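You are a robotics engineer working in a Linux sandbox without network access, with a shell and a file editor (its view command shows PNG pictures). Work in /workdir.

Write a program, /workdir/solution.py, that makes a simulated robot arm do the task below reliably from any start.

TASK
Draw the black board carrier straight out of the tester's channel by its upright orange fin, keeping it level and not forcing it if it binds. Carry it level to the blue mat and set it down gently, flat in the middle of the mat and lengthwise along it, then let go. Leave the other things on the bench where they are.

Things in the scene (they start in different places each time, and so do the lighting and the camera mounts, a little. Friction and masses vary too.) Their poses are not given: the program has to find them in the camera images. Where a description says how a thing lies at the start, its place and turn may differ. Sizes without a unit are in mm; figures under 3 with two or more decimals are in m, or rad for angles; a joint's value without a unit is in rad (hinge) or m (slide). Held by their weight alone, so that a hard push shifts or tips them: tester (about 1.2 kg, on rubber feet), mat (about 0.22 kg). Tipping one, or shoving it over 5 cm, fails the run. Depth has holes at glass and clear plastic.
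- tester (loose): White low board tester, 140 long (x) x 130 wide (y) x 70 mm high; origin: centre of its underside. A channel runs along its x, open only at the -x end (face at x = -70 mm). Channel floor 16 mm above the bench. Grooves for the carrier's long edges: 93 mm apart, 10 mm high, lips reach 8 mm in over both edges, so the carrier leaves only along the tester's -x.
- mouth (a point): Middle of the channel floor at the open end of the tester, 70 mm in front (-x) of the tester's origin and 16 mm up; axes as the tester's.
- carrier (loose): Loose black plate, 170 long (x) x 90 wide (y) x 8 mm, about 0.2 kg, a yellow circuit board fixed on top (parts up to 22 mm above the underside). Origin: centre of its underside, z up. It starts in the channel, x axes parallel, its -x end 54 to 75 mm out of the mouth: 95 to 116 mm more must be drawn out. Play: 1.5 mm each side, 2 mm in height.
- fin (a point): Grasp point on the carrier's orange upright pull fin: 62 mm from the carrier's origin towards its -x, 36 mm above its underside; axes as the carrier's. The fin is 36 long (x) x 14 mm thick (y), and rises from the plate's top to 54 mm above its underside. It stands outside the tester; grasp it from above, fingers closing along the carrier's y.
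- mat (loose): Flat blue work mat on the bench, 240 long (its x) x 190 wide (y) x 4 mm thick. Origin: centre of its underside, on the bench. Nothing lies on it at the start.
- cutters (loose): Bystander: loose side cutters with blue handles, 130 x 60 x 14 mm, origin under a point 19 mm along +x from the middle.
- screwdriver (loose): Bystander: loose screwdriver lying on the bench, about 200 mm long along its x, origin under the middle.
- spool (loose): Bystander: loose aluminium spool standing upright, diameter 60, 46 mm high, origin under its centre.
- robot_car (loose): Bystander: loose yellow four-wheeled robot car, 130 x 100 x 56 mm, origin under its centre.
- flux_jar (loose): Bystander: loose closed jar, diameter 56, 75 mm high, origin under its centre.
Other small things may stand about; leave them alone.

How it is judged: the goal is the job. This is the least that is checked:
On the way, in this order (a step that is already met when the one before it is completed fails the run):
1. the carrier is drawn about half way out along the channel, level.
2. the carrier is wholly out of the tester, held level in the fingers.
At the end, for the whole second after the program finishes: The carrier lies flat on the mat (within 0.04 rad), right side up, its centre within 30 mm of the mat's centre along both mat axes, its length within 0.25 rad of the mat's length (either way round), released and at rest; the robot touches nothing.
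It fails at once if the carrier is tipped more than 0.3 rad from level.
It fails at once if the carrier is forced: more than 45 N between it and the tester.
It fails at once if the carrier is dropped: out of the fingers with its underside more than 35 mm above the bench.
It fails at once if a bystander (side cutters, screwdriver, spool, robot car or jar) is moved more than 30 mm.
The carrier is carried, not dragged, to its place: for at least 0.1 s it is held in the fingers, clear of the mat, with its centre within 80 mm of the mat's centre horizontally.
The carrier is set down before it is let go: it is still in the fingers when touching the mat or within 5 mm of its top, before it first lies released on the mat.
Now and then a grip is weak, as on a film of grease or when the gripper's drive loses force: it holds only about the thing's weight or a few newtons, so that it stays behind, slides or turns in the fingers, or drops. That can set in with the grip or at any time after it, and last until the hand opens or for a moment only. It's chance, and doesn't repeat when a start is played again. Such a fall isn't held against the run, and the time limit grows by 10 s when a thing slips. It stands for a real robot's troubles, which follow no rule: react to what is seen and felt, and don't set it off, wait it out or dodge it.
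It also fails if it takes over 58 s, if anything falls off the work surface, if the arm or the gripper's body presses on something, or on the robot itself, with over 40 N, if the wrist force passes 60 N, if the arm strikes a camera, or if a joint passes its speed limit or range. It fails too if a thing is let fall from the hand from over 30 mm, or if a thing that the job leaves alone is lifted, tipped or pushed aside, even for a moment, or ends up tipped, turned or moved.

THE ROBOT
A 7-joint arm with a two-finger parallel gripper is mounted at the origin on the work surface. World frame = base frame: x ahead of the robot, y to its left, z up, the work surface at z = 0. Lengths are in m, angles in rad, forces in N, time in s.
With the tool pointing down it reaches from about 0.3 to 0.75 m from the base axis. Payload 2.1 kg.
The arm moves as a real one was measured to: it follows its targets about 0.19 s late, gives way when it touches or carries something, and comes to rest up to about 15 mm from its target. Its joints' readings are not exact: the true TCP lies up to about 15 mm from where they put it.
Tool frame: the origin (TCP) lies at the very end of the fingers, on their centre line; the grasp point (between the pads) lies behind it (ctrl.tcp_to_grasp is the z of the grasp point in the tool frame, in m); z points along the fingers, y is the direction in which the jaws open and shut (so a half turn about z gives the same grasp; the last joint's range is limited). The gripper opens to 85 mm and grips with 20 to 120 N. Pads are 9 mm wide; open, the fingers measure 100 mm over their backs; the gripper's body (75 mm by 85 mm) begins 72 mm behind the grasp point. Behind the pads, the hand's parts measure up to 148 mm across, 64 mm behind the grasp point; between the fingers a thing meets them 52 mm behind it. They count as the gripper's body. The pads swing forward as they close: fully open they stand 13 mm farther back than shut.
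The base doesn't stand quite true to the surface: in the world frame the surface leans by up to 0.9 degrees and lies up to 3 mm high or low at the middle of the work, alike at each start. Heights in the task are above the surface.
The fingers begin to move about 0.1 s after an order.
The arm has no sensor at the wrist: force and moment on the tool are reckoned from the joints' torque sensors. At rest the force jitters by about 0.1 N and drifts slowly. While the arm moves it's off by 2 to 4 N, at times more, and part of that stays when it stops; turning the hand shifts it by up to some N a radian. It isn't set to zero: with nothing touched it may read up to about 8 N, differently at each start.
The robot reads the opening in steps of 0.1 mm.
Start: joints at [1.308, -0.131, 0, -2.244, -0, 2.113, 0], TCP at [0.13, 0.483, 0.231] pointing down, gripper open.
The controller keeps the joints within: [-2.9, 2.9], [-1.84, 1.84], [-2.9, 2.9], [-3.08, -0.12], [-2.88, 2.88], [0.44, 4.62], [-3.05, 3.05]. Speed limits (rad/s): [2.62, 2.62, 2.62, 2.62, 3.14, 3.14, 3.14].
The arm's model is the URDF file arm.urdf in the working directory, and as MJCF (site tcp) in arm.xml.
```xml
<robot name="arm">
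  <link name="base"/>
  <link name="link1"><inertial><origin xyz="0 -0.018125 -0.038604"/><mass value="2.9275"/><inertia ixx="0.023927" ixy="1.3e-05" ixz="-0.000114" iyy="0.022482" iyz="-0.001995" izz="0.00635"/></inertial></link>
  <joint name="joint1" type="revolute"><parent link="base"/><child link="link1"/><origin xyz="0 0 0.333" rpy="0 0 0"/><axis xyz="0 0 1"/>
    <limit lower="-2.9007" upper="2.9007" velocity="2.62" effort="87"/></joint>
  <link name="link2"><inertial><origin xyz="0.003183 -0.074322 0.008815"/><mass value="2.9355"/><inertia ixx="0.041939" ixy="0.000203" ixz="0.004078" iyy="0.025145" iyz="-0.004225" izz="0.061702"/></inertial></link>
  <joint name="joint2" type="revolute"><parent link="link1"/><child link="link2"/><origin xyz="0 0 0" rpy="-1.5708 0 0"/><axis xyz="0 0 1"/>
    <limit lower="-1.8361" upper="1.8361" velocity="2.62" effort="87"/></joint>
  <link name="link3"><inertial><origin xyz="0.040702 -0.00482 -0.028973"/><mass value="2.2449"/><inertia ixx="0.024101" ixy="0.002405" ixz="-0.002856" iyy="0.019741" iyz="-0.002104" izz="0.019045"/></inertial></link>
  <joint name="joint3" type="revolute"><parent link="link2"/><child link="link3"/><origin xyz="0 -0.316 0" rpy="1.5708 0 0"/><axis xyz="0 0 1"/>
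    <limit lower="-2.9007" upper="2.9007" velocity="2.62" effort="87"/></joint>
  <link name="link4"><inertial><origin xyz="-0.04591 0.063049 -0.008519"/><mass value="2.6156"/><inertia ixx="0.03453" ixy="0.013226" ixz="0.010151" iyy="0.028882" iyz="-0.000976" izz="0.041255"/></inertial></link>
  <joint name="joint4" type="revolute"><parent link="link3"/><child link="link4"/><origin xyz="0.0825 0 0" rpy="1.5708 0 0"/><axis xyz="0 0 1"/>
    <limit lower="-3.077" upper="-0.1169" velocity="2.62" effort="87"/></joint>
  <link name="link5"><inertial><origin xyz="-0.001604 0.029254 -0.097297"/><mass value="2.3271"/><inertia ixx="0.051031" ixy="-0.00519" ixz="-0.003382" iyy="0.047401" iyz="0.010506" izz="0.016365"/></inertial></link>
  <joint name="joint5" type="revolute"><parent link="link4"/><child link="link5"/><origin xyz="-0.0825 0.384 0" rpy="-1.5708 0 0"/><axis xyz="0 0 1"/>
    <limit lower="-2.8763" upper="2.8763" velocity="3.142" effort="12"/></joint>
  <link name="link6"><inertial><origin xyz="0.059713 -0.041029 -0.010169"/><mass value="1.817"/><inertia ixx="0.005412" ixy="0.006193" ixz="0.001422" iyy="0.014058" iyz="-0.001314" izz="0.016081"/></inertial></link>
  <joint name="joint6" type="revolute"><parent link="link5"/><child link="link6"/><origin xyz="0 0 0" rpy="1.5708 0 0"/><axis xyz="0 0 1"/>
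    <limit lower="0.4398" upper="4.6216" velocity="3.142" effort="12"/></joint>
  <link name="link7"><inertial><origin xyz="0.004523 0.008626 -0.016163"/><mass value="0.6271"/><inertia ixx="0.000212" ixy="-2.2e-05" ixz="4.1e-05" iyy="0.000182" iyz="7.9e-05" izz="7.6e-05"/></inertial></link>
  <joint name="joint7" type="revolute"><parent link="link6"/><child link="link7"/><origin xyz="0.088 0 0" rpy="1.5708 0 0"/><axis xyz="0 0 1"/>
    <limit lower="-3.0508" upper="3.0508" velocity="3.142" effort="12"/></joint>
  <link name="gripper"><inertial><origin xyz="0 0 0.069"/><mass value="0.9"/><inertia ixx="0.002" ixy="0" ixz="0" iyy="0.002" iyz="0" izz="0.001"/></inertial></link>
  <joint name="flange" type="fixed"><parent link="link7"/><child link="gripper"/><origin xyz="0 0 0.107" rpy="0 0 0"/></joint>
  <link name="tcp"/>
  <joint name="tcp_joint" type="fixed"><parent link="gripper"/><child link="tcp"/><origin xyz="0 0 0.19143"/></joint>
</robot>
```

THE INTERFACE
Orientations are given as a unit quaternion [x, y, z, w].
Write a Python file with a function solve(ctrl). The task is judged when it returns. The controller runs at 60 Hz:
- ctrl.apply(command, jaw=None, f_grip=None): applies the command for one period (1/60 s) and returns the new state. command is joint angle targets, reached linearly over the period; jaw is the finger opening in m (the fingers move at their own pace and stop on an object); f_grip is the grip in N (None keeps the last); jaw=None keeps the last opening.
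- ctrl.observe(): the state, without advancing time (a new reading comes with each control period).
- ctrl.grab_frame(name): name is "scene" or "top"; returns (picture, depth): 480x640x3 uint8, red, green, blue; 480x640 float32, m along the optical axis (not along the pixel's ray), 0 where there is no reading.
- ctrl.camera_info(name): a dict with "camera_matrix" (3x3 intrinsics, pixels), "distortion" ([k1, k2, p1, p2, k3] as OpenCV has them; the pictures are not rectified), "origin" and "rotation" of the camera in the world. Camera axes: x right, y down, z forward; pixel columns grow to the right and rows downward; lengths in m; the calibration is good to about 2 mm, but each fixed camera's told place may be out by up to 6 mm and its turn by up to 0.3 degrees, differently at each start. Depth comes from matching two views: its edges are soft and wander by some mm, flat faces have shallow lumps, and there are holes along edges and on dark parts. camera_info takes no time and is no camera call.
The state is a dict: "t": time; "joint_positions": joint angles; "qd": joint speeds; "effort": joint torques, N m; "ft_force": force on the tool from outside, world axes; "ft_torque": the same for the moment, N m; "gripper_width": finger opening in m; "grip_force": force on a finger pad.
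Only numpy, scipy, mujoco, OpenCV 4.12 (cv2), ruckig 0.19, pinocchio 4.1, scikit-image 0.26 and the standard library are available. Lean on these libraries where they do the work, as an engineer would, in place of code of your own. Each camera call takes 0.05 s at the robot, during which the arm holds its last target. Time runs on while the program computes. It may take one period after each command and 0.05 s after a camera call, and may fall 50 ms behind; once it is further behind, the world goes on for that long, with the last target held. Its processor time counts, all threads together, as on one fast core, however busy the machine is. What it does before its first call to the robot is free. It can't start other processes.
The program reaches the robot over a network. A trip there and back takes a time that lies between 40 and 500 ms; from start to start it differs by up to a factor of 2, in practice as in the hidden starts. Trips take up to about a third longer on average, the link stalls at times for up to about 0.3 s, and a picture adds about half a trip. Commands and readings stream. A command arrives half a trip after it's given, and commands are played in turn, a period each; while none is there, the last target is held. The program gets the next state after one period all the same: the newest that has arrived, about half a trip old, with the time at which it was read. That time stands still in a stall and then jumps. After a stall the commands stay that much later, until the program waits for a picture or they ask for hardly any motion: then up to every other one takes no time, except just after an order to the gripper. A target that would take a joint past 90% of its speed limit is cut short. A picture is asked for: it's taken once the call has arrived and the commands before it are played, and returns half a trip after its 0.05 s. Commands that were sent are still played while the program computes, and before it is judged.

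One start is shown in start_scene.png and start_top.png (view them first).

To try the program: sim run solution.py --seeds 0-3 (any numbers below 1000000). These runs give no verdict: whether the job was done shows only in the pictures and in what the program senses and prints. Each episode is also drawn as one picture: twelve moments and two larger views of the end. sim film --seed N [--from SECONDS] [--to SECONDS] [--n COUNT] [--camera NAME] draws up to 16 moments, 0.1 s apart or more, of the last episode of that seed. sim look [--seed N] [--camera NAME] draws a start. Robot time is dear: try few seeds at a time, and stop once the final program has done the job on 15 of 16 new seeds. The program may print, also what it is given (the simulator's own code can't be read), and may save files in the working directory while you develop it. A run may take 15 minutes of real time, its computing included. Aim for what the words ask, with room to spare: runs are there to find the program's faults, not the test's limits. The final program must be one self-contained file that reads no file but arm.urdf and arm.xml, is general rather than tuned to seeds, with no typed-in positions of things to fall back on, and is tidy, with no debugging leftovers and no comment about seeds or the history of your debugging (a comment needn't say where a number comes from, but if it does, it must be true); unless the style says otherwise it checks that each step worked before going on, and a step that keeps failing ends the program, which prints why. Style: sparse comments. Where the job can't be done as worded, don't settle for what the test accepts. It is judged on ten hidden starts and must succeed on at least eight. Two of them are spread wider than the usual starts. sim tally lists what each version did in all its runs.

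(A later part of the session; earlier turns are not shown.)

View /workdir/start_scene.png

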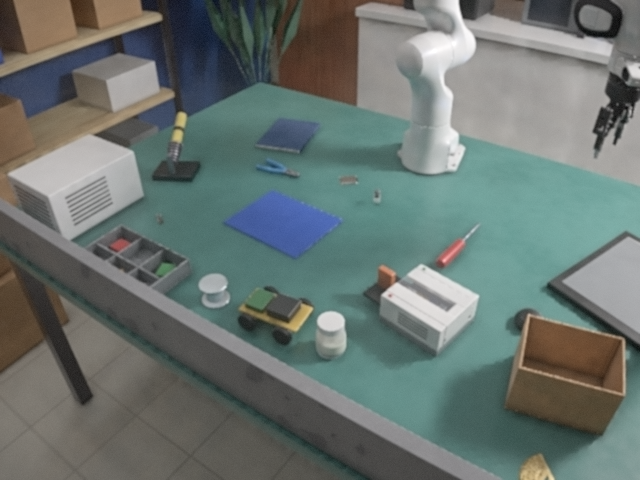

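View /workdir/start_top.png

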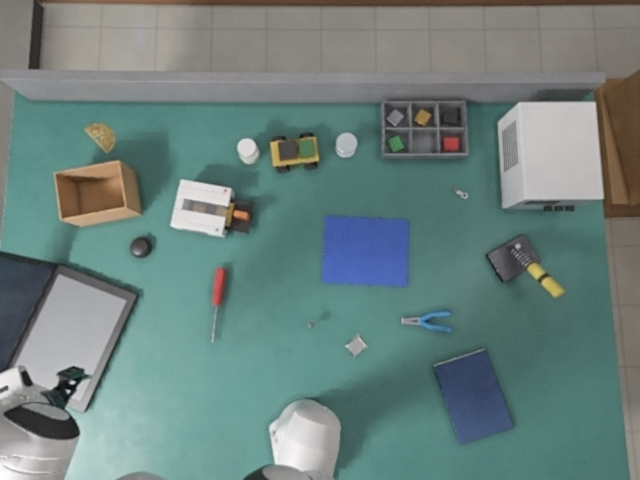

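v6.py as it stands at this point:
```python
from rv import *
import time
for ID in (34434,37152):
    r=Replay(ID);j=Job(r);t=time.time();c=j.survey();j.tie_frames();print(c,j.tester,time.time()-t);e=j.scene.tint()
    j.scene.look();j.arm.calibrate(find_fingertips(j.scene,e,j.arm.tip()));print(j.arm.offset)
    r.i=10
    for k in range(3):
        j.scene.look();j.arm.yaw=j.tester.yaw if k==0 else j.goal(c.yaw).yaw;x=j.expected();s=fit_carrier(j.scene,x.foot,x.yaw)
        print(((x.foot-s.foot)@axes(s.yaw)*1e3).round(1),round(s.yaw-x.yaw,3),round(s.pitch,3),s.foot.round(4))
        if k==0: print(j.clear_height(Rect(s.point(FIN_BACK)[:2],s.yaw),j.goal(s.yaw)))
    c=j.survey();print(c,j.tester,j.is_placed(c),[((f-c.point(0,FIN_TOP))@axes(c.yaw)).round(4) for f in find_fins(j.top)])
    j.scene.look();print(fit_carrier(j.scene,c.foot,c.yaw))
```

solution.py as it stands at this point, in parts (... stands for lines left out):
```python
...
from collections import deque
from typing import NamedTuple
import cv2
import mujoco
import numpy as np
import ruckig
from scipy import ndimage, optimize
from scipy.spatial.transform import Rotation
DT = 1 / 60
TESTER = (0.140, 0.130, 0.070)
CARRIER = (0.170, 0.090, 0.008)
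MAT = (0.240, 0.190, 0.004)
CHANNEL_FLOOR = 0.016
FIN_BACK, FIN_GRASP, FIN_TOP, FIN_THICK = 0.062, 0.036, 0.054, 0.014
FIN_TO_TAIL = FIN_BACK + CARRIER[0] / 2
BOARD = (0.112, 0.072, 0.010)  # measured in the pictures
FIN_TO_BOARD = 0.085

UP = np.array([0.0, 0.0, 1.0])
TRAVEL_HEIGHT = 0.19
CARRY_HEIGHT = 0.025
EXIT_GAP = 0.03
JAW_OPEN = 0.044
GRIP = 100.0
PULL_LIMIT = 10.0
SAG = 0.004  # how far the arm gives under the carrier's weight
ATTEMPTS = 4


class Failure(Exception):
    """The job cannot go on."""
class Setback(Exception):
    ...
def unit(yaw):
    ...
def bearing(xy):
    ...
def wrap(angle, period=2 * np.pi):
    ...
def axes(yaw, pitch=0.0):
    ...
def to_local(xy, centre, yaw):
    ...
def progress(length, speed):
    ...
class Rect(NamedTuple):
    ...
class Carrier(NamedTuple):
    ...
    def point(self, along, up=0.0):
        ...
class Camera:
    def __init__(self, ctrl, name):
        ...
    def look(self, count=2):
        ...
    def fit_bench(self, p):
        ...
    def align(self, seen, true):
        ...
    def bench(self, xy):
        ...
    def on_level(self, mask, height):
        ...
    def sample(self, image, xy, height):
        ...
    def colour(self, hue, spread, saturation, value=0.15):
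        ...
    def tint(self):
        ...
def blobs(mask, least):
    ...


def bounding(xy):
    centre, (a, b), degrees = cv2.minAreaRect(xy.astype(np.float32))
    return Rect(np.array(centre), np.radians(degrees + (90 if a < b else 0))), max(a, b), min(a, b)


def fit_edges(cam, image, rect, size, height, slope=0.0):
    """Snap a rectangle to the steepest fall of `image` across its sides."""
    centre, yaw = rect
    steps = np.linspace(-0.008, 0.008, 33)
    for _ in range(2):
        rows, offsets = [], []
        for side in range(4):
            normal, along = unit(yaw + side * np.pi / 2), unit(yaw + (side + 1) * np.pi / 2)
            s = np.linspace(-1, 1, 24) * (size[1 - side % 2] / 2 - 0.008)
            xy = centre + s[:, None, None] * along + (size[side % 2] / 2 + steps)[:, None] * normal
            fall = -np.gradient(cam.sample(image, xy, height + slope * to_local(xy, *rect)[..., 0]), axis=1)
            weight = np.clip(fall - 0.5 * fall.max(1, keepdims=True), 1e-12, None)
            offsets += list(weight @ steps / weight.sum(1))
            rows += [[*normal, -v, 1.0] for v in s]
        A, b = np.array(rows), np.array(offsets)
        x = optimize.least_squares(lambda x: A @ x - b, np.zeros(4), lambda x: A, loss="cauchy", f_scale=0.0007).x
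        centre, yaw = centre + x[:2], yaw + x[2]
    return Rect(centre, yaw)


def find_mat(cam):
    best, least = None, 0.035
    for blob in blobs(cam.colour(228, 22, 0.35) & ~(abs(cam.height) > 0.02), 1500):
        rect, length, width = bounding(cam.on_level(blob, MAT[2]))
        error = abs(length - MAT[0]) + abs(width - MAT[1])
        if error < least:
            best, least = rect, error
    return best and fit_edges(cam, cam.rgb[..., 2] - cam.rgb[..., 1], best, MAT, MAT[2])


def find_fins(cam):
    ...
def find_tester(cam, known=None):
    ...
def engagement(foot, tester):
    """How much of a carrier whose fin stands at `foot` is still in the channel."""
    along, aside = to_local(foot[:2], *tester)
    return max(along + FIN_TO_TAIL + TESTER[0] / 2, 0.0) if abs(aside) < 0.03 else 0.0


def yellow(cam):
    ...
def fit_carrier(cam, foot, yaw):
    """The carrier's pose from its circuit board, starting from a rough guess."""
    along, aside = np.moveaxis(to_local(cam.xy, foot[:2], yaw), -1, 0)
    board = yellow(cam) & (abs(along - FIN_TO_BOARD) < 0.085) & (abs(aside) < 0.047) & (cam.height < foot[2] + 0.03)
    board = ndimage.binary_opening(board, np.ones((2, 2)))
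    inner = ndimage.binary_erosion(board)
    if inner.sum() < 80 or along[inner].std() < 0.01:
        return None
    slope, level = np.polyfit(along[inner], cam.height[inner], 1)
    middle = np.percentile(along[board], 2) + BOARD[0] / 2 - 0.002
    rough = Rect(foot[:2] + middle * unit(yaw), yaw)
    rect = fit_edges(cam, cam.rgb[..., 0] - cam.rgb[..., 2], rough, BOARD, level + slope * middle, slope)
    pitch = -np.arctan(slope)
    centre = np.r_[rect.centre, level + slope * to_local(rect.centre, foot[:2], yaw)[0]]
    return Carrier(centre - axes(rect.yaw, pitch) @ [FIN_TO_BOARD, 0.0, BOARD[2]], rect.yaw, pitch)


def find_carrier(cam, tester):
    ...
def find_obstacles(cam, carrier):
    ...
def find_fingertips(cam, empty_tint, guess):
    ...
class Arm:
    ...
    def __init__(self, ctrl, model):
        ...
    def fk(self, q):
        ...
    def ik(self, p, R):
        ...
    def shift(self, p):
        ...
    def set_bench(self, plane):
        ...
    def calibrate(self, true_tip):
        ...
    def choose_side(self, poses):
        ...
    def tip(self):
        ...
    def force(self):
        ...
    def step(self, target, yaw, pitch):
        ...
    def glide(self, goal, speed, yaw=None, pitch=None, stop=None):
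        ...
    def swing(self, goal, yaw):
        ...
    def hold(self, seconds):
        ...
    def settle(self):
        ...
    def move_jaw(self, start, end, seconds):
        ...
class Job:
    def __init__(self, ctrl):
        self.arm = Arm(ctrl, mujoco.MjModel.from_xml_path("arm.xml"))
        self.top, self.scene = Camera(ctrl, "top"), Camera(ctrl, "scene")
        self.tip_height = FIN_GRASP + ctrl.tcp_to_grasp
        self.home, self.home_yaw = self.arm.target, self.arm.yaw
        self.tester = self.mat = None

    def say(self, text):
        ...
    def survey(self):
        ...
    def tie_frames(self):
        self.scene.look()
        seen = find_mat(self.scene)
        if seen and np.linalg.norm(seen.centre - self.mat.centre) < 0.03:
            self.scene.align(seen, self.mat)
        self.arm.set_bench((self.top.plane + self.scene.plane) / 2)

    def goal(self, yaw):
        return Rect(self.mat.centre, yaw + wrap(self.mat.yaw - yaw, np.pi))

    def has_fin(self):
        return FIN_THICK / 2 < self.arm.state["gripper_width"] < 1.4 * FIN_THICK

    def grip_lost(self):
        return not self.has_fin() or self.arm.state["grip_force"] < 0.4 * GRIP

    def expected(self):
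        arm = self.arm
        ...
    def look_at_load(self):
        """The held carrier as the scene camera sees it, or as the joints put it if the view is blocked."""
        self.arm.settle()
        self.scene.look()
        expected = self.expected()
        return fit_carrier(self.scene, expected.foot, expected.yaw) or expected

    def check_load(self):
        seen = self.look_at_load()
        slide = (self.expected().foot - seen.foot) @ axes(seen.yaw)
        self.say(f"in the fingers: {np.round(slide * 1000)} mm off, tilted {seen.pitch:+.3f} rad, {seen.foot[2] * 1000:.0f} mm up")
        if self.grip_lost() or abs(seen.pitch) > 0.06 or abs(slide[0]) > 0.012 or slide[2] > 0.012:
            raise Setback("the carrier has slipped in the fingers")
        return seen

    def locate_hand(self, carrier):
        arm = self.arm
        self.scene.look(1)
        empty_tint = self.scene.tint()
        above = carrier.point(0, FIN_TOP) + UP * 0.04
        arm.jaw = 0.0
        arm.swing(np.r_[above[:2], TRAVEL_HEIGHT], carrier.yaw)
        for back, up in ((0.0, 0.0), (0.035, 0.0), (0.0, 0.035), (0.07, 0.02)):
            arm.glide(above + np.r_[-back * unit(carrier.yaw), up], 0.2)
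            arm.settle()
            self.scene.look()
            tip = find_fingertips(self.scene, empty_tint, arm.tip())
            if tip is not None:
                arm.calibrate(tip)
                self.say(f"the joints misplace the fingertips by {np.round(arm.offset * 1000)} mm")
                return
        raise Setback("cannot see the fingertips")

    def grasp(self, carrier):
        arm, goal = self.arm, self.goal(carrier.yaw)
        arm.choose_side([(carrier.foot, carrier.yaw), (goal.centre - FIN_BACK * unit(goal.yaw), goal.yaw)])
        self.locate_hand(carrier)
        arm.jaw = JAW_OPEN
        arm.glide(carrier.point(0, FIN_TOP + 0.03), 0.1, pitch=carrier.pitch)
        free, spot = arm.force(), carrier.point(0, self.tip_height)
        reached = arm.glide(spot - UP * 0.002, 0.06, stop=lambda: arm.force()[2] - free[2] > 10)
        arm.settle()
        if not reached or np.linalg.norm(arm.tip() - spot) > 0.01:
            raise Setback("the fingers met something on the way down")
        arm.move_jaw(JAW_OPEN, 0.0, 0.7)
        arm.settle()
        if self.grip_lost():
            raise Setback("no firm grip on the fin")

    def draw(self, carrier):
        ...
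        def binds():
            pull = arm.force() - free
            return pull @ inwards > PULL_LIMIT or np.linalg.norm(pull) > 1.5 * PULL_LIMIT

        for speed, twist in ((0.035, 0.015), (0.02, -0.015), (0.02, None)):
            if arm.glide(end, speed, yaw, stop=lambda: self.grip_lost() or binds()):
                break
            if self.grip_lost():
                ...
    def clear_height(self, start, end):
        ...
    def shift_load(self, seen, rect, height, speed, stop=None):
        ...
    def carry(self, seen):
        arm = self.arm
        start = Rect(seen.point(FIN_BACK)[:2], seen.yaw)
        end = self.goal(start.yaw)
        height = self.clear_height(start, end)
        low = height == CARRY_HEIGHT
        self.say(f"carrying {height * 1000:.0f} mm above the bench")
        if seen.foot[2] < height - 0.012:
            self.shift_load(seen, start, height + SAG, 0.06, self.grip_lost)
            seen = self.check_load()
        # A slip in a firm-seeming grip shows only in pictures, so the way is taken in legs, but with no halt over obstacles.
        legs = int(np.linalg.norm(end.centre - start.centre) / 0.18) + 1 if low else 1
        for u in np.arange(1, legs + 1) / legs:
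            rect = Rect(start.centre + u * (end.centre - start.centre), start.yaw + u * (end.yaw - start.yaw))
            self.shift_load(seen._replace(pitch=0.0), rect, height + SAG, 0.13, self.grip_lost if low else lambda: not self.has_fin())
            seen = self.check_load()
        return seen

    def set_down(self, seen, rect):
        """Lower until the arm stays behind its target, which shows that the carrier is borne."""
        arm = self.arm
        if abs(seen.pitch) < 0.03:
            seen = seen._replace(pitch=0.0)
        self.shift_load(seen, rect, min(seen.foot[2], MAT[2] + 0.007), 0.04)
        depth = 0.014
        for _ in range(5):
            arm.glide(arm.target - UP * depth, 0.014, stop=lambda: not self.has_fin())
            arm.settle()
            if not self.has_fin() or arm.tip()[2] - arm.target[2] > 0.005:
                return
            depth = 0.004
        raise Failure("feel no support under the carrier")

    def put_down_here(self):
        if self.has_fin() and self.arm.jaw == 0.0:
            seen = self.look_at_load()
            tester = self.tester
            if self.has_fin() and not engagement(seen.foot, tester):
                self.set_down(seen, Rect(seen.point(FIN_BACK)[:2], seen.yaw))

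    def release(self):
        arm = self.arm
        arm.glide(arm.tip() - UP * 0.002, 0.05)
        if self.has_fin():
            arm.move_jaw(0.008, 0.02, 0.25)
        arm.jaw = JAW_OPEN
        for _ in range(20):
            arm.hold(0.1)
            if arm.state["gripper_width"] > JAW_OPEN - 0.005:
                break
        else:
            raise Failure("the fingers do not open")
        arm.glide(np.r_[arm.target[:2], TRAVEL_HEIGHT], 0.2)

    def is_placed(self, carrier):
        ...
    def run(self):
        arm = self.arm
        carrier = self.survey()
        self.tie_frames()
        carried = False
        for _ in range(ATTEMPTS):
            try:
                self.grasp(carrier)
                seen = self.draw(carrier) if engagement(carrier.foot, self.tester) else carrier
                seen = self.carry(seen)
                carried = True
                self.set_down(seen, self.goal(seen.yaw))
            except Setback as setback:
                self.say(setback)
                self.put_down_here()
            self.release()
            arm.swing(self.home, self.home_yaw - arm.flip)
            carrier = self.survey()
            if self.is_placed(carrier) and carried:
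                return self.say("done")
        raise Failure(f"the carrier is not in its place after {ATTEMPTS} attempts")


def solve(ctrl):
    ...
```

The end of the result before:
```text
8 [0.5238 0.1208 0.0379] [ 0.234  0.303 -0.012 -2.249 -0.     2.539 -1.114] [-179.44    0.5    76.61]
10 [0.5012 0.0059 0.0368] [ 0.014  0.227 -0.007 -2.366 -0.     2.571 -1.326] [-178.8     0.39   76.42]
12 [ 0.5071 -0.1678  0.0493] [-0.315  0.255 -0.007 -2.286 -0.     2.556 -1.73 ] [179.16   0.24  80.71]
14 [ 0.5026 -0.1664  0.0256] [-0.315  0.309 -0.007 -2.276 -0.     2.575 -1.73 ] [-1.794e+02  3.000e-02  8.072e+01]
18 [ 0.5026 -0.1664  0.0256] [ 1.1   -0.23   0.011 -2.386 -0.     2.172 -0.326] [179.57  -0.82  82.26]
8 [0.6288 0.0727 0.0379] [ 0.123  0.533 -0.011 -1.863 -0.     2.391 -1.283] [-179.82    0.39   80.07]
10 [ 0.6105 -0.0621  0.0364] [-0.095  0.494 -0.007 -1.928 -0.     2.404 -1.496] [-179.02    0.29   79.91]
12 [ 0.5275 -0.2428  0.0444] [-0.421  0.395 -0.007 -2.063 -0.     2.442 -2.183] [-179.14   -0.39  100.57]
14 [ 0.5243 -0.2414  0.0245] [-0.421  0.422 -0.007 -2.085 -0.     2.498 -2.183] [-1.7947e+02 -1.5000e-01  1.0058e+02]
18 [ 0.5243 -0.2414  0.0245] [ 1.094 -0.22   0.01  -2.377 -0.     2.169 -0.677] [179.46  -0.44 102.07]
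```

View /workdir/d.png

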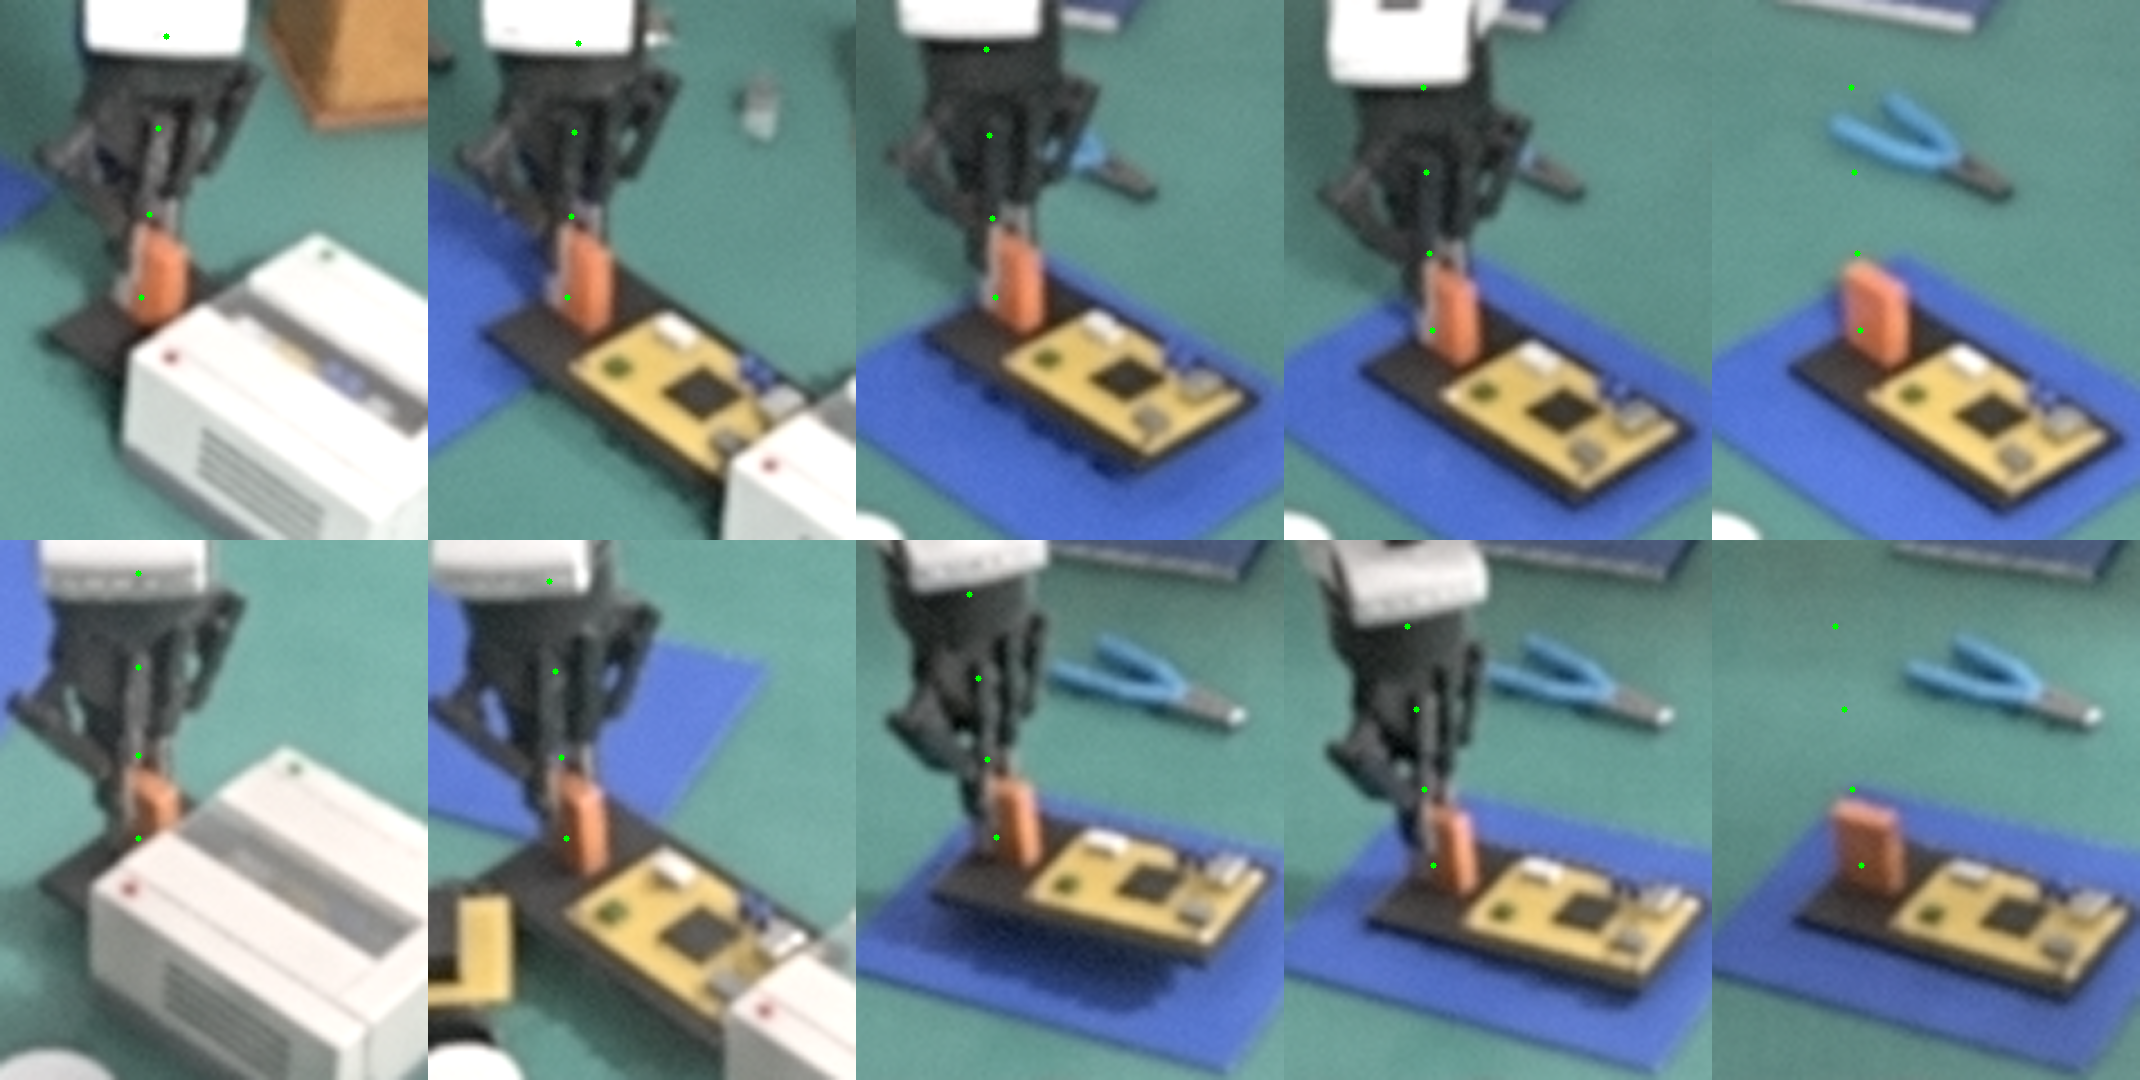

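```bash
cd /workdir; python3 - <<'E'
s=open('solution.py').read()
a=s.index("def fit_edges");b=s.index("def find_mat")
s=s[:a]+'''def fit_edges(cam, image, rect, size, height, slope=0.0, sides=range(4)):
    """Snap a rectangle to the steepest fall of `image` across its sides, which count anticlockwise from +x."""
    centre, yaw = rect
    steps = np.linspace(-0.008, 0.008, 33)
    for _ in range(2):
        rows, offsets, contrasts = [], [], []
        for side in sides:
            normal, along = unit(yaw + side * np.pi / 2), unit(yaw + (side + 1) * np.pi / 2)
            s = np.linspace(-1, 1, 24) * (size[1 - side % 2] / 2 - 0.008)
            xy = centre + s[:, None, None] * along + (size[side % 2] / 2 + steps)[:, None] * normal
            fall = -np.gradient(cam.sample(image, xy, height + slope * to_local(xy, *rect)[..., 0]), axis=1)
            weight = np.clip(fall - 0.5 * fall.max(1, keepdims=True), 1e-12, None)
            offsets += list(weight @ steps / weight.sum(1))
            contrasts += list(fall.max(1))
            rows += [[*normal, -v] for v in s]
        sharp = np.array(contrasts) >= 0.4 * np.percentile(contrasts, 75)
        A, b = np.array(rows)[sharp], np.array(offsets)[sharp]
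        x = optimize.least_squares(lambda x: A @ x - b, np.zeros(3), lambda x: A, loss="cauchy", f_scale=0.0012).x
        centre, yaw = centre + x[:2], yaw + x[2]
    return Rect(centre, yaw)


'''+s[b:]
s=s.replace("fit_edges(cam, cam.rgb[..., 0] - cam.rgb[..., 2], rough, BOARD, level + slope * middle, slope)","fit_edges(cam, cam.rgb[..., 0], rough, BOARD, level + slope * middle, slope, sides=(1, 2, 3))")
s=s.replace("abs(seen.pitch) > 0.06 or abs(slide[0]) > 0.012","abs(seen.pitch) > 0.075 or abs(slide[0]) > 0.014")
s=s.replace('''        if abs(seen.pitch) < 0.03:
            seen = seen._replace(pitch=0.0)
''','').replace("self.shift_load(seen._replace(pitch=0.0), rect","self.shift_load(seen, rect")
open('solution.py','w').write(s)
E
cat >> v6.py <<'E'
E
sed -i 's/^        if k==0: print.*/&;O=j.obstacles;L=to_local(O[:,:2],s.point(FIN_BACK)[:2],s.yaw);m=(abs(L)<[.1,.065]).all(1)\&(k==0);print(np.c_[L,O[:,2]][m].round(3)[::6].tolist())/' v6.py; python3 v6.py
```

```text
Carrier(foot=array([0.52262235, 0.12019084, 0.016     ]), yaw=np.float64(1.349415436654321), pitch=0.0) Rect(centre=array([0.54856201, 0.23926155]), yaw=np.float64(1.349415436654321)) 0.10487890243530273
[ 0.00243664 -0.00258011  0.002     ]
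[-2.3 -5.2  2.8] -0.022 -0.01 [0.4967 0.0094 0.0168]
0.025
[[0.1, 0.061, 0.042]]
[-4.5 -7.6  4.5] -0.033 -0.034 [ 0.5004 -0.162   0.0275]
[-4.1 -7.7  4.5] -0.031 -0.035 [ 0.4957 -0.161   0.0039]
  0.2 s  the carrier lies [11.  7.] mm and -0.035 rad from the mat's middle
Carrier(foot=array([ 0.49822862, -0.15882265,  0.00270158]), yaw=np.float64(1.3891230702245345), pitch=np.float64(-0.011785543272910625)) Rect(centre=array([0.54865412, 0.23916777]), yaw=np.float64(1.3520743352740727)) True [array([-0.0002,  0.0008,  0.0002])]
Carrier(foot=array([ 0.49606276, -0.16067994,  0.00386245]), yaw=np.float64(1.4047772296435665), pitch=np.float64(-0.0006259713032821441))
Carrier(foot=array([0.6278258 , 0.07232194, 0.016     ]), yaw=np.float64(1.4127295825893391), pitch=0.0) Rect(centre=array([0.64592073, 0.17452843]), yaw=np.float64(1.4127295825893391)) 0.09756302833557129
[ 0.00654259 -0.00159148  0.003     ]
[-1.1 -3.2  3.8] -0.029 -0.02 [ 0.6076 -0.0605  0.0153]
0.052695494194854656
[[-0.042, -0.065, 0.034], [-0.045, -0.063, 0.022], [-0.068, -0.063, 0.037], [-0.054, -0.063, 0.018], [-0.071, -0.062, 0.035], [-0.069, -0.059, 0.032], [-0.067, -0.056, 0.033], [-0.067, -0.055, 0.024]]
[-5.  -4.2  3.5] -0.05 -0.048 [ 0.5227 -0.2385  0.0236]
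[-5.  -3.5  2.9] -0.044 -0.042 [ 0.5202 -0.2371  0.0043]
  0.2 s  the carrier lies [ 9. -1.] mm and -0.045 rad from the mat's middle
Carrier(foot=array([ 0.51908191, -0.23614803,  0.0054209 ]), yaw=np.float64(1.7255946843364078), pitch=np.float64(0.011703428445940387)) Rect(centre=array([0.64583634, 0.17463967]), yaw=np.float64(1.4112767844014418)) True [array([ 0.7416, -0.1601,  0.034 ]), array([-0.0002, -0.0007, -0.0032])]
Carrier(foot=array([ 0.52007545, -0.2373436 ,  0.00403621]), yaw=np.float64(1.7304889358563897), pitch=np.float64(-0.01333534720014964))
```

```bash
cd /workdir; sed -i 's/rows += \[\[\*normal, -v\] for v in s\]/rows += [[*normal, -v, 1.0] for v in s]/; s/np.zeros(3), lambda x: A, loss="cauchy", f_scale=0.0012/np.zeros(4), lambda x: A, loss="cauchy", f_scale=0.0008/' solution.py; python3 v6.py | grep -v '^\[\['; rm data/e*; cat solution.py rec.py > exp.py; sim run exp.py --seeds 7-10
```

```text
Carrier(foot=array([0.52262235, 0.12019084, 0.016     ]), yaw=np.float64(1.3498776455525716), pitch=0.0) Rect(centre=array([0.54819516, 0.23865271]), yaw=np.float64(1.3498776455525716)) 0.10367059707641602
[ 0.00242881 -0.00257092  0.002     ]
[-2.  -5.5  2.8] -0.028 -0.01 [0.4963 0.0092 0.0168]
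0.025
[-3.2 -7.3  4.5] -0.039 -0.034 [ 0.5005 -0.1633  0.0274]
[-3.7 -8.   4.5] -0.035 -0.035 [ 0.4954 -0.1614  0.0039]
  0.2 s  the carrier lies [9. 8.] mm and -0.037 rad from the mat's middle
Carrier(foot=array([ 0.49658291, -0.16031761,  0.00268075]), yaw=np.float64(1.3867723998216637), pitch=np.float64(-0.011785543272910625)) Rect(centre=array([0.54821358, 0.23869774]), yaw=np.float64(1.3496812501488806)) True [array([ 0.0015, -0.0006,  0.0002])]
Carrier(foot=array([ 0.49557384, -0.16158419,  0.00386188]), yaw=np.float64(1.3946639970374626), pitch=np.float64(-0.0006268321486651154))
Carrier(foot=array([0.6278258 , 0.07232194, 0.016     ]), yaw=np.float64(1.4103590551627037), pitch=0.0) Rect(centre=array([0.64480486, 0.17389387]), yaw=np.float64(1.4103590551627037)) 0.08950662612915039
[ 0.00660623 -0.00162248  0.003     ]
[-0.1 -3.9  3.8] -0.037 -0.02 [ 0.6067 -0.0612  0.0153]
0.052695494194854656
[-4.3 -3.3  3.5] -0.048 -0.048 [ 0.5236 -0.2391  0.0236]
[-4.2 -2.9  2.9] -0.044 -0.042 [ 0.5208 -0.2377  0.0043]
  0.2 s  the carrier lies [ 7. -2.] mm and -0.044 rad from the mat's middle
Carrier(foot=array([ 0.52084457, -0.23787189,  0.00544149]), yaw=np.float64(1.7266475996358746), pitch=np.float64(0.011703428445940387)) Rect(centre=array([0.64480914, 0.17403929]), yaw=np.float64(1.4085155046612325)) True [array([ 0.7434, -0.1594,  0.0339]), array([ 0.0018,  0.0008, -0.0032])]
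Carrier(foot=array([ 0.51955993, -0.2384903 ,  0.00402023]), yaw=np.float64(1.713515222504284), pitch=np.float64(-0.013348071993579643))
seed 7: ran (27.32 s, 0.31 s of it while the program computed)
  peaks (forces smoothed over 0.04 s; joint_speed as a share of its limit): {'wrist_N': 3.75, 'joint_speed': 0.39}
  printed:
      3.6 s  the joints misplace the fingertips by [ 5. -1.  1.] mm
     12.4 s  in the fingers: [-0. -5.  1.] mm off, tilted +0.007 rad, 16 mm up
     12.4 s  carrying 25 mm above the bench
     14.9 s  in the fingers: [-4. -4. -1.] mm off, tilted -0.006 rad, 26 mm up
     17.5 s  in the fingers: [-7. -3. -1.] mm off, tilted -0.040 rad, 27 mm up
     25.6 s  the carrier lies [1. 3.] mm and +0.034 rad from the mat's middle
     25.6 s  done
    ID 33115
seed 8: ran (27.97 s, 0.38 s of it while the program computed)
  peaks (forces smoothed over 0.04 s; joint_speed as a share of its limit): {'wrist_N': 4.53, 'joint_speed': 0.43}
  printed:
      3.8 s  the joints misplace the fingertips by [ 1. -2. -3.] mm
     12.7 s  in the fingers: [-2. -8.  0.] mm off, tilted -0.010 rad, 16 mm up
     12.7 s  carrying 25 mm above the bench
     15.3 s  in the fingers: [-3. -7.  1.] mm off, tilted -0.006 rad, 28 mm up
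     17.9 s  in the fingers: [-6. -5.  0.] mm off, tilted +0.015 rad, 28 mm up
     26.1 s  the carrier lies [3. 5.] mm and +0.009 rad from the mat's middle
     26.1 s  done
    ID 36636
seed 9: ran (28.88 s, 0.33 s of it while the program computed)
  peaks (forces smoothed over 0.04 s; joint_speed as a share of its limit): {'wrist_N': 5.77, 'joint_speed': 0.43}
  printed:
      3.5 s  the joints misplace the fingertips by [-3. -3. -0.] mm
     12.4 s  in the fingers: [-4. -3. -1.] mm off, tilted +0.015 rad, 17 mm up
     12.4 s  carrying 25 mm above the bench
     14.6 s  in the fingers: [-5. -7.  3.] mm off, tilted -0.031 rad, 19 mm up
     16.7 s  in the fingers: [-6. -4.  1.] mm off, tilted -0.008 rad, 28 mm up
     18.8 s  in the fingers: [-9. -2.  0.] mm off, tilted +0.004 rad, 28 mm up
     27.2 s  the carrier lies [6. 5.] mm and -0.001 rad from the mat's middle
     27.2 s  done
    ID 34482
seed 10: ran (26.69 s, 0.4 s of it while the program computed)
  peaks (forces smoothed over 0.04 s; joint_speed as a share of its limit): {'wrist_N': 6.07, 'joint_speed': 0.4}
  printed:
      4.0 s  the joints misplace the fingertips by [ 7. -2.  3.] mm
     12.7 s  in the fingers: [-1. -1. -0.] mm off, tilted +0.023 rad, 17 mm up
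     12.7 s  carrying 25 mm above the bench
     14.9 s  in the fingers: [-5.  1. -1.] mm off, tilted +0.001 rad, 28 mm up
     16.9 s  in the fingers: [-3. -2.  4.] mm off, tilted -0.033 rad, 22 mm up
     25.0 s  the carrier lies [7. 4.] mm and +0.020 rad from the mat's middle
     25.0 s  done
    ID 37128
seed 7 drawn, picture: /workdir/pics/film_12_7.png
seed 8 drawn, picture: /workdir/pics/film_12_8.png
seed 9 drawn, picture: /workdir/pics/film_12_9.png
seed 10 drawn, picture: /workdir/pics/film_12_10.png
4 run
```

```bash
cd /workdir; python3 rv.py 34482 37128
```

View /workdir/p.png

View /workdir/pics/film_12_9.png

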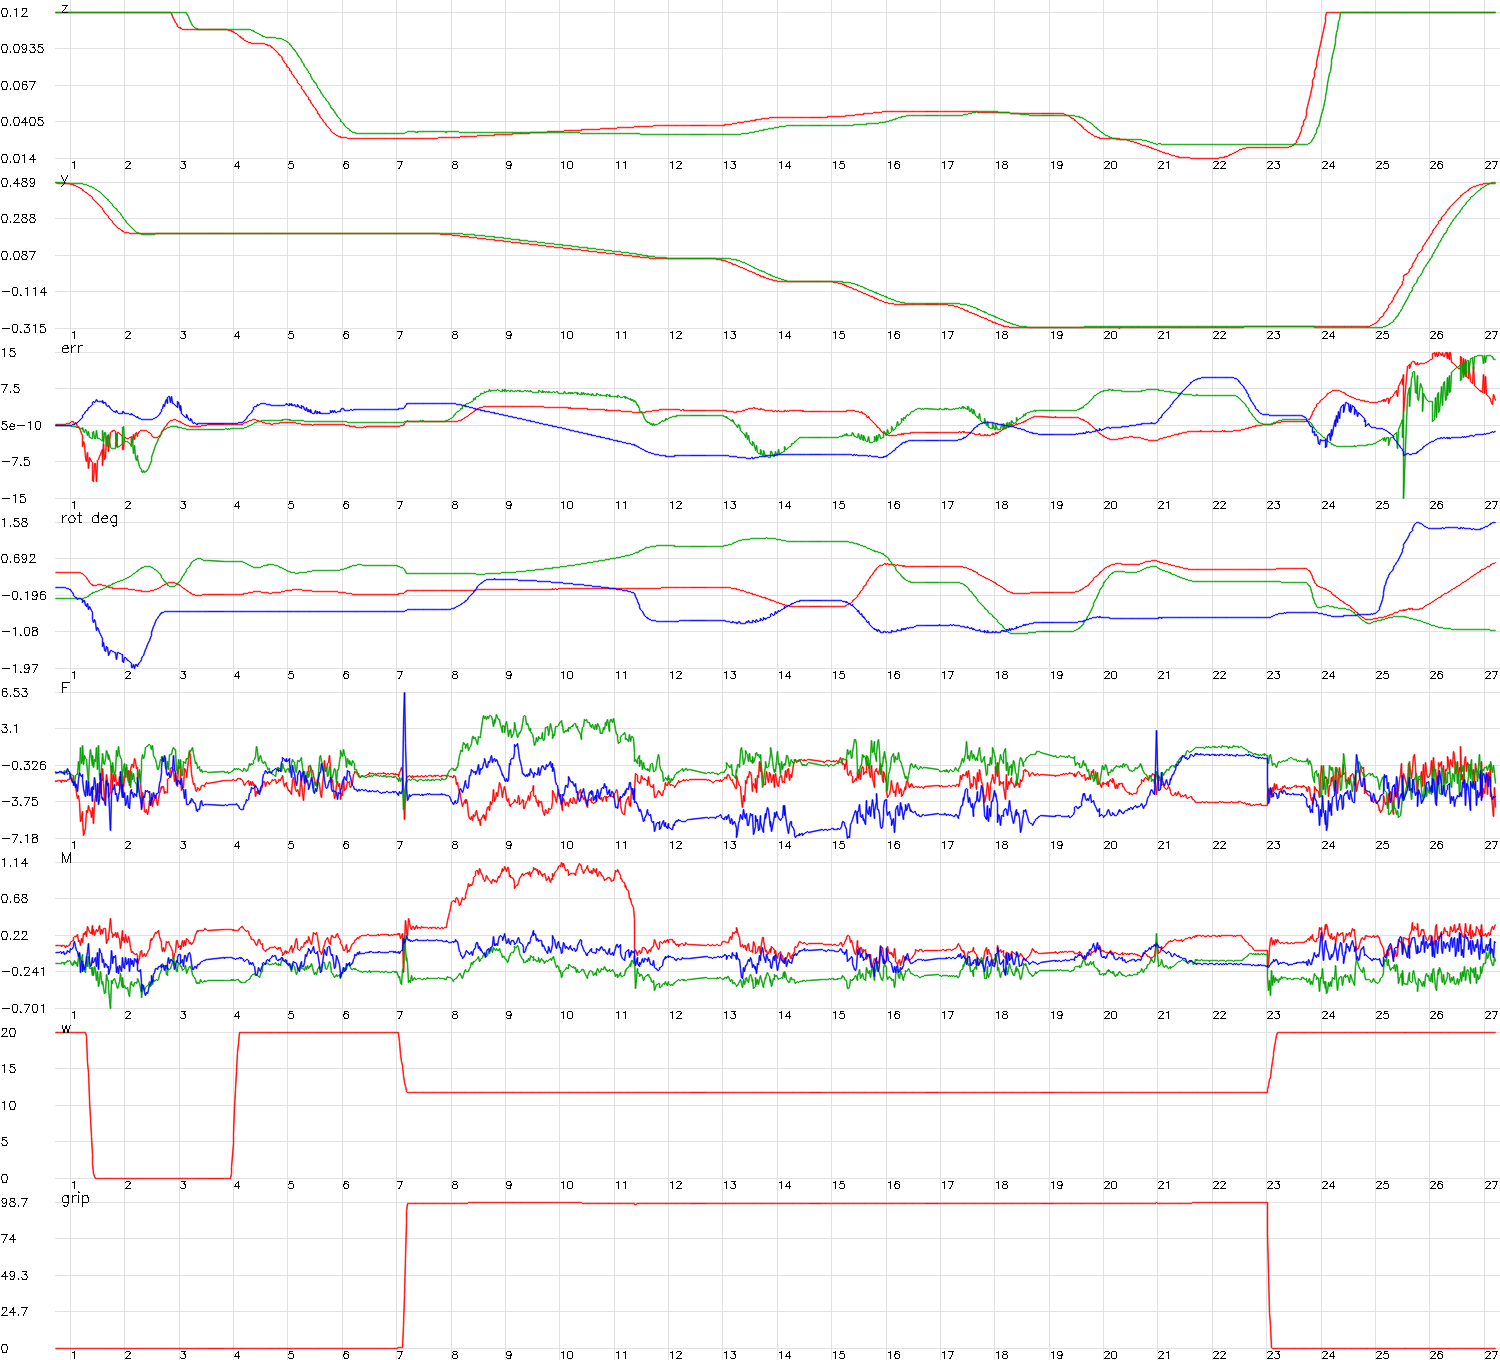

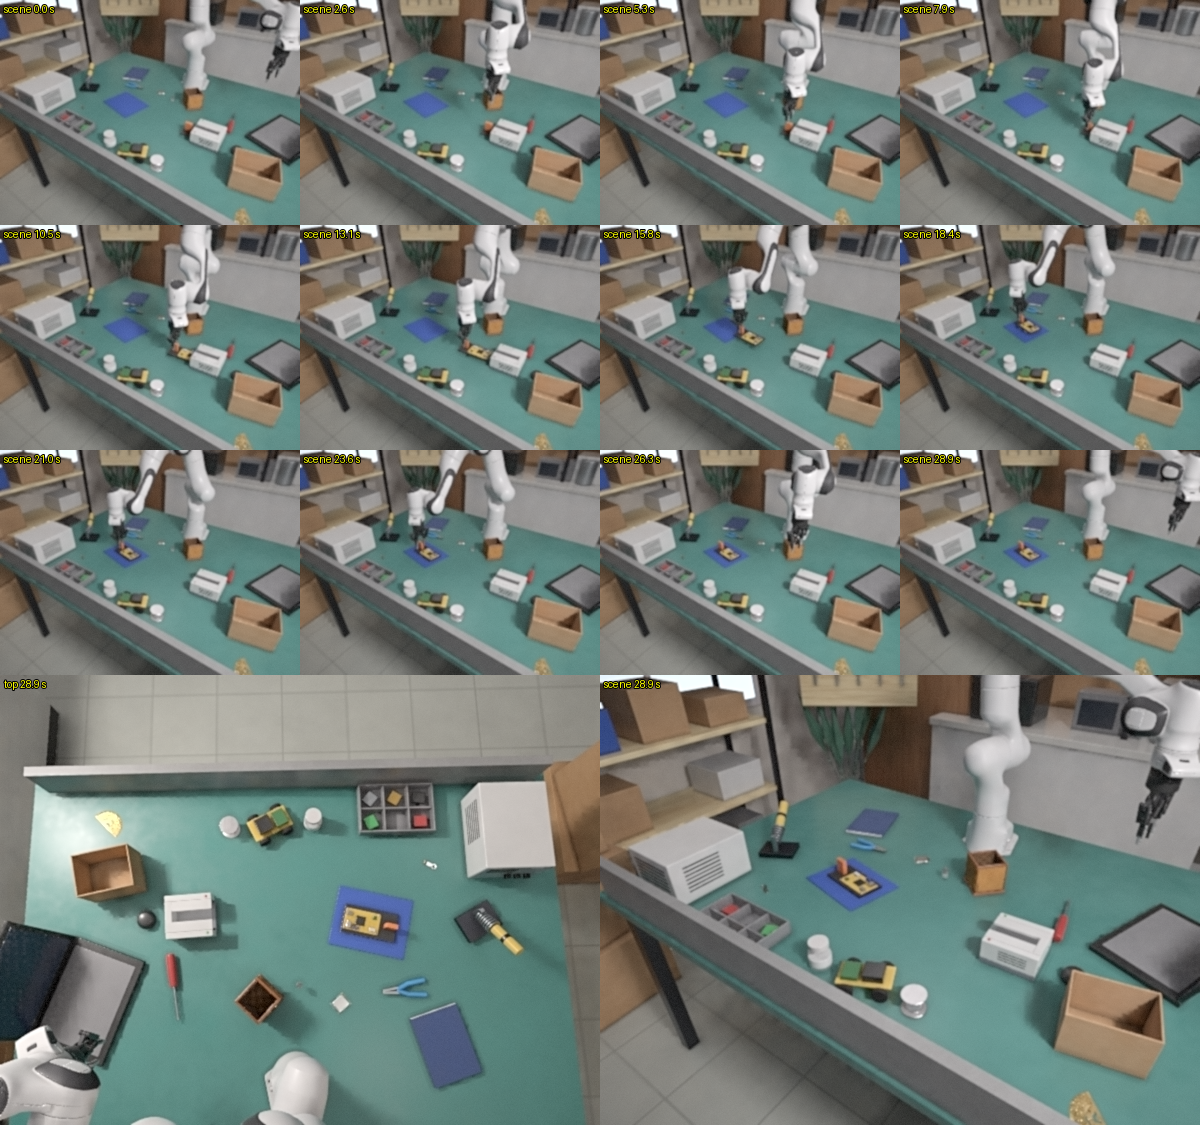

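```bash
cd /workdir; python3 - <<'E'
s=open('solution.py').read()
def rep(a,b):
    global s
    assert s.count(a)==1,a
    s=s.replace(a,b)
rep("PULL_LIMIT = 10.0","PULL_LIMIT = 12.0")
rep('''    for blob in blobs(cam.colour(228, 22, 0.35) & ~(abs(cam.height) > 0.02), 1500):''','''    blue = ndimage.binary_opening(cam.colour(228, 22, 0.35) & ~(abs(cam.height) > 0.02), np.ones((7, 7)))
    for blob in blobs(blue, 1200):''')
rep('''is still in the channel."""''','''is still in the channel; negative when it is out."""''')
rep("return max(along + FIN_TO_TAIL + TESTER[0] / 2, 0.0) if abs(aside) < 0.03 else 0.0","return along + FIN_TO_TAIL + TESTER[0] / 2 if abs(aside) < 0.04 and along < 0 else -np.inf")
rep("        self.tester = self.mat = None\n","        self.tester = self.mat = self.obstacles = None\n        self.seat = np.zeros(3)\n")
a=s.index("    def check_load");b=s.index("    def locate_hand")
s=s[:a]+'''    def check_load(self):
        seen = self.look_at_load()
        seat = (self.expected().foot - seen.foot) @ axes(seen.yaw)
        slide, self.seat = seat - self.seat, seat
        self.say(f"carrier {seen.foot[2] * 1000:.0f} mm up, tilted {seen.pitch:+.3f} rad, shifted {np.round(slide * 1000)} mm")
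        if self.grip_lost() or abs(seen.pitch) > 0.075 or max(abs(slide[0]), slide[2]) > 0.012:
            raise Setback("the carrier has slipped in the fingers")
        return seen._replace(pitch=seen.pitch / 2)  # so small a tilt is half noise

'''+s[b:]
rep('''        raise Setback("cannot see the fingertips")''','''        if not arm.offset.any():
            raise Setback("cannot see the fingertips")''')
rep('''            raise Setback("no firm grip on the fin")
''','''            raise Setback("no firm grip on the fin")
        self.seat = np.zeros(3)
''')
a=s.index("    def set_down");b=s.index("    def release")
s=s[:a]+'''    def press_home(self):
        """Lower until the arm stays behind its target, which shows that the carrier is borne."""
        arm = self.arm
        for depth in (0.014, 0.004, 0.004, 0.004, 0.004):
            arm.glide(arm.target - UP * depth, 0.014, stop=self.is_empty)
            arm.settle()
            if self.is_empty() or arm.tip()[2] - arm.target[2] > 0.005:
                return
        raise Failure("feel no support under the carrier")

    def set_down(self, seen, rect):
        for _ in range(3):
            self.shift_load(seen, rect, min(seen.foot[2], MAT[2] + 0.007), 0.04, self.is_empty)
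            self.press_home()
            seen = self.look_at_load()
            if self.is_empty() or (seen.foot[2] < MAT[2] + 0.004 and abs(seen.pitch) < 0.05):
                return
            self.say("the carrier is borne but does not lie flat")

    def put_down_here(self):
        self.arm.settle()
        if self.arm.jaw == 0.0 and not self.is_empty():
            seen = self.look_at_load()
            if engagement(seen.foot, self.tester) < -0.003:
                self.set_down(seen, Rect(seen.point(FIN_BACK)[:2], seen.yaw))

'''+s[b:]
rep('''    def has_fin(self):
        return FIN_THICK / 2 < self.arm.state["gripper_width"] < 1.4 * FIN_THICK
''','''    def is_empty(self):
        return self.arm.state["gripper_width"] < FIN_THICK / 2
''')
rep('''        return not self.has_fin() or self.arm.state["grip_force"] < 0.4 * GRIP''','''        return self.is_empty() or self.arm.state["grip_force"] < 0.4 * GRIP''')
rep('''        if self.grip_lost():
            raise Setback("no firm''','''        if self.grip_lost() or arm.state["gripper_width"] > 1.4 * FIN_THICK:
            raise Setback("no firm''')
rep("lambda: not self.has_fin())","self.is_empty)")
rep('''        if self.has_fin():
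            arm.move_jaw''','''        if arm.jaw == 0.0:
            arm.move_jaw''')
rep("if engagement(carrier.foot, self.tester) else carrier","if engagement(carrier.foot, self.tester) > -0.015 else carrier")
rep('''        self.arm.settle()
        self.scene.look()
        expected''','''        self.scene.look()
        expected''')
rep('''    def check_load(self):
''','''    def check_load(self):
        self.arm.settle()
''')
open('solution.py','w').write(s)
E
cat > inj.py <<'E'

_solve0=solve
def solve(ctrl):
    class F:
        tcp_to_grasp=ctrl.tcp_to_grasp
        t0=None;done=False;on=False;last=None
        def observe(s): return ctrl.observe()
        def camera_info(s,n): return ctrl.camera_info(n)
        def grab_frame(s,n): return ctrl.grab_frame(n)
        def apply(s,q,jaw=None,f_grip=None):
            st=ctrl.observe();t=st['t']
            if s.t0 is None and st['grip_force']>50: s.t0=t
            if s.t0 and not s.done:
                s.on=t>s.t0+WHEN
                if s.on and (jaw>0 or t>s.t0+WHEN+DUR): s.done=True;s.on=False;s.off=t
            r=dict(ctrl.apply(q,WIDTH if s.on else jaw,f_grip))
            if HIDE and (s.on or (s.done and t<s.off+.4 and jaw==0)): r['grip_force']=97.
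            return r
    _solve0(F())
E
mk(){ (cat solution.py; echo "WHEN,DUR,WIDTH,HIDE=$2"; cat inj.py rec.py) > $1; }
mk ia.py "3.3,99,0.015,False"; mk ib.py "6.3,0.25,0.0139,True"; mk ic.py "1.5,1.2,0.015,True"
sim run ia.py --seeds 11;  sim run ib.py --seeds 12; sim run ic.py --seeds 13
```

```text
seed 11: ran (45.47 s, 0.69 s of it while the program computed)
  peaks (forces smoothed over 0.04 s; joint_speed as a share of its limit): {'wrist_N': 5.68, 'joint_speed': 0.39}
  printed:
      3.5 s  the joints misplace the fingertips by [10.  4.  4.] mm
     10.7 s  the grip gave way while drawing
     15.6 s  the carrier lies [452.  75.] mm and -0.375 rad from the mat's middle
     19.1 s  the joints misplace the fingertips by [10.  4.  9.] mm
     26.7 s  carrier 12 mm up, tilted -0.048 rad, shifted [-1. -6.  4.] mm
     26.7 s  carrying 25 mm above the bench
     28.1 s  carrier 23 mm up, tilted -0.029 rad, shifted [-1.  1. -1.] mm
     30.4 s  carrier 29 mm up, tilted -0.007 rad, shifted [-4.  1. -2.] mm
     32.7 s  carrier 24 mm up, tilted -0.017 rad, shifted [-1. -2.  3.] mm
     35.0 s  carrier 26 mm up, tilted -0.015 rad, shifted [-3.  2.  1.] mm
     43.7 s  the carrier lies [9. 1.] mm and +0.008 rad from the mat's middle
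     43.7 s  done
    ID 34144
seed 11 drawn, picture: /workdir/pics/film_13_11.png
1 run
seed 12: ran (48.58 s, 0.6 s of it while the program computed)
  peaks (forces smoothed over 0.04 s; joint_speed as a share of its limit): {'wrist_N': 8.44, 'joint_speed': 0.43}
  printed:
      3.5 s  the joints misplace the fingertips by [-1. -4.  3.] mm
     12.1 s  carrier 14 mm up, tilted +0.055 rad, shifted [-2. -7.  2.] mm
     12.1 s  carrying 25 mm above the bench
     14.3 s  carrier 26 mm up, tilted +0.185 rad, shifted [ 3. -2.  3.] mm
     14.3 s  the carrier has slipped in the fingers
     24.4 s  the carrier lies [248.  98.] mm and -0.224 rad from the mat's middle
     28.2 s  the joints misplace the fingertips by [ 5. -7.  5.] mm
     32.2 s  carrying 25 mm above the bench
     33.8 s  carrier 24 mm up, tilted +0.014 rad, shifted [-1. -2. -1.] mm
     36.0 s  carrier 23 mm up, tilted +0.063 rad, shifted [ 1. -1.  4.] mm
     38.3 s  carrier 28 mm up, tilted +0.067 rad, shifted [-5.  2. -1.] mm
     46.8 s  the carrier lies [-2.  2.] mm and -0.013 rad from the mat's middle
     46.8 s  done
    ID 35399
seed 12 drawn, picture: /workdir/pics/film_14_12.png
1 run
seed 13: ran (30.75 s, 0.42 s of it while the program computed)
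  peaks (forces smoothed over 0.04 s; joint_speed as a share of its limit): {'wrist_N': 6.23, 'joint_speed': 0.4}
  printed:
      3.6 s  the joints misplace the fingertips by [ 0. -4.  1.] mm
     12.1 s  carrier 16 mm up, tilted -0.023 rad, shifted [-1. -3.  1.] mm
     12.1 s  carrying 25 mm above the bench
     14.5 s  carrier 28 mm up, tilted -0.029 rad, shifted [-3. -0. -0.] mm
     17.0 s  carrier 28 mm up, tilted -0.000 rad, shifted [-3.  3. -1.] mm
     20.2 s  the carrier is borne but does not lie flat
     29.0 s  the carrier lies [3. 5.] mm and -0.002 rad from the mat's middle
     29.0 s  done
    ID 36875
seed 13 drawn, picture: /workdir/pics/film_15_13.png
1 run
```

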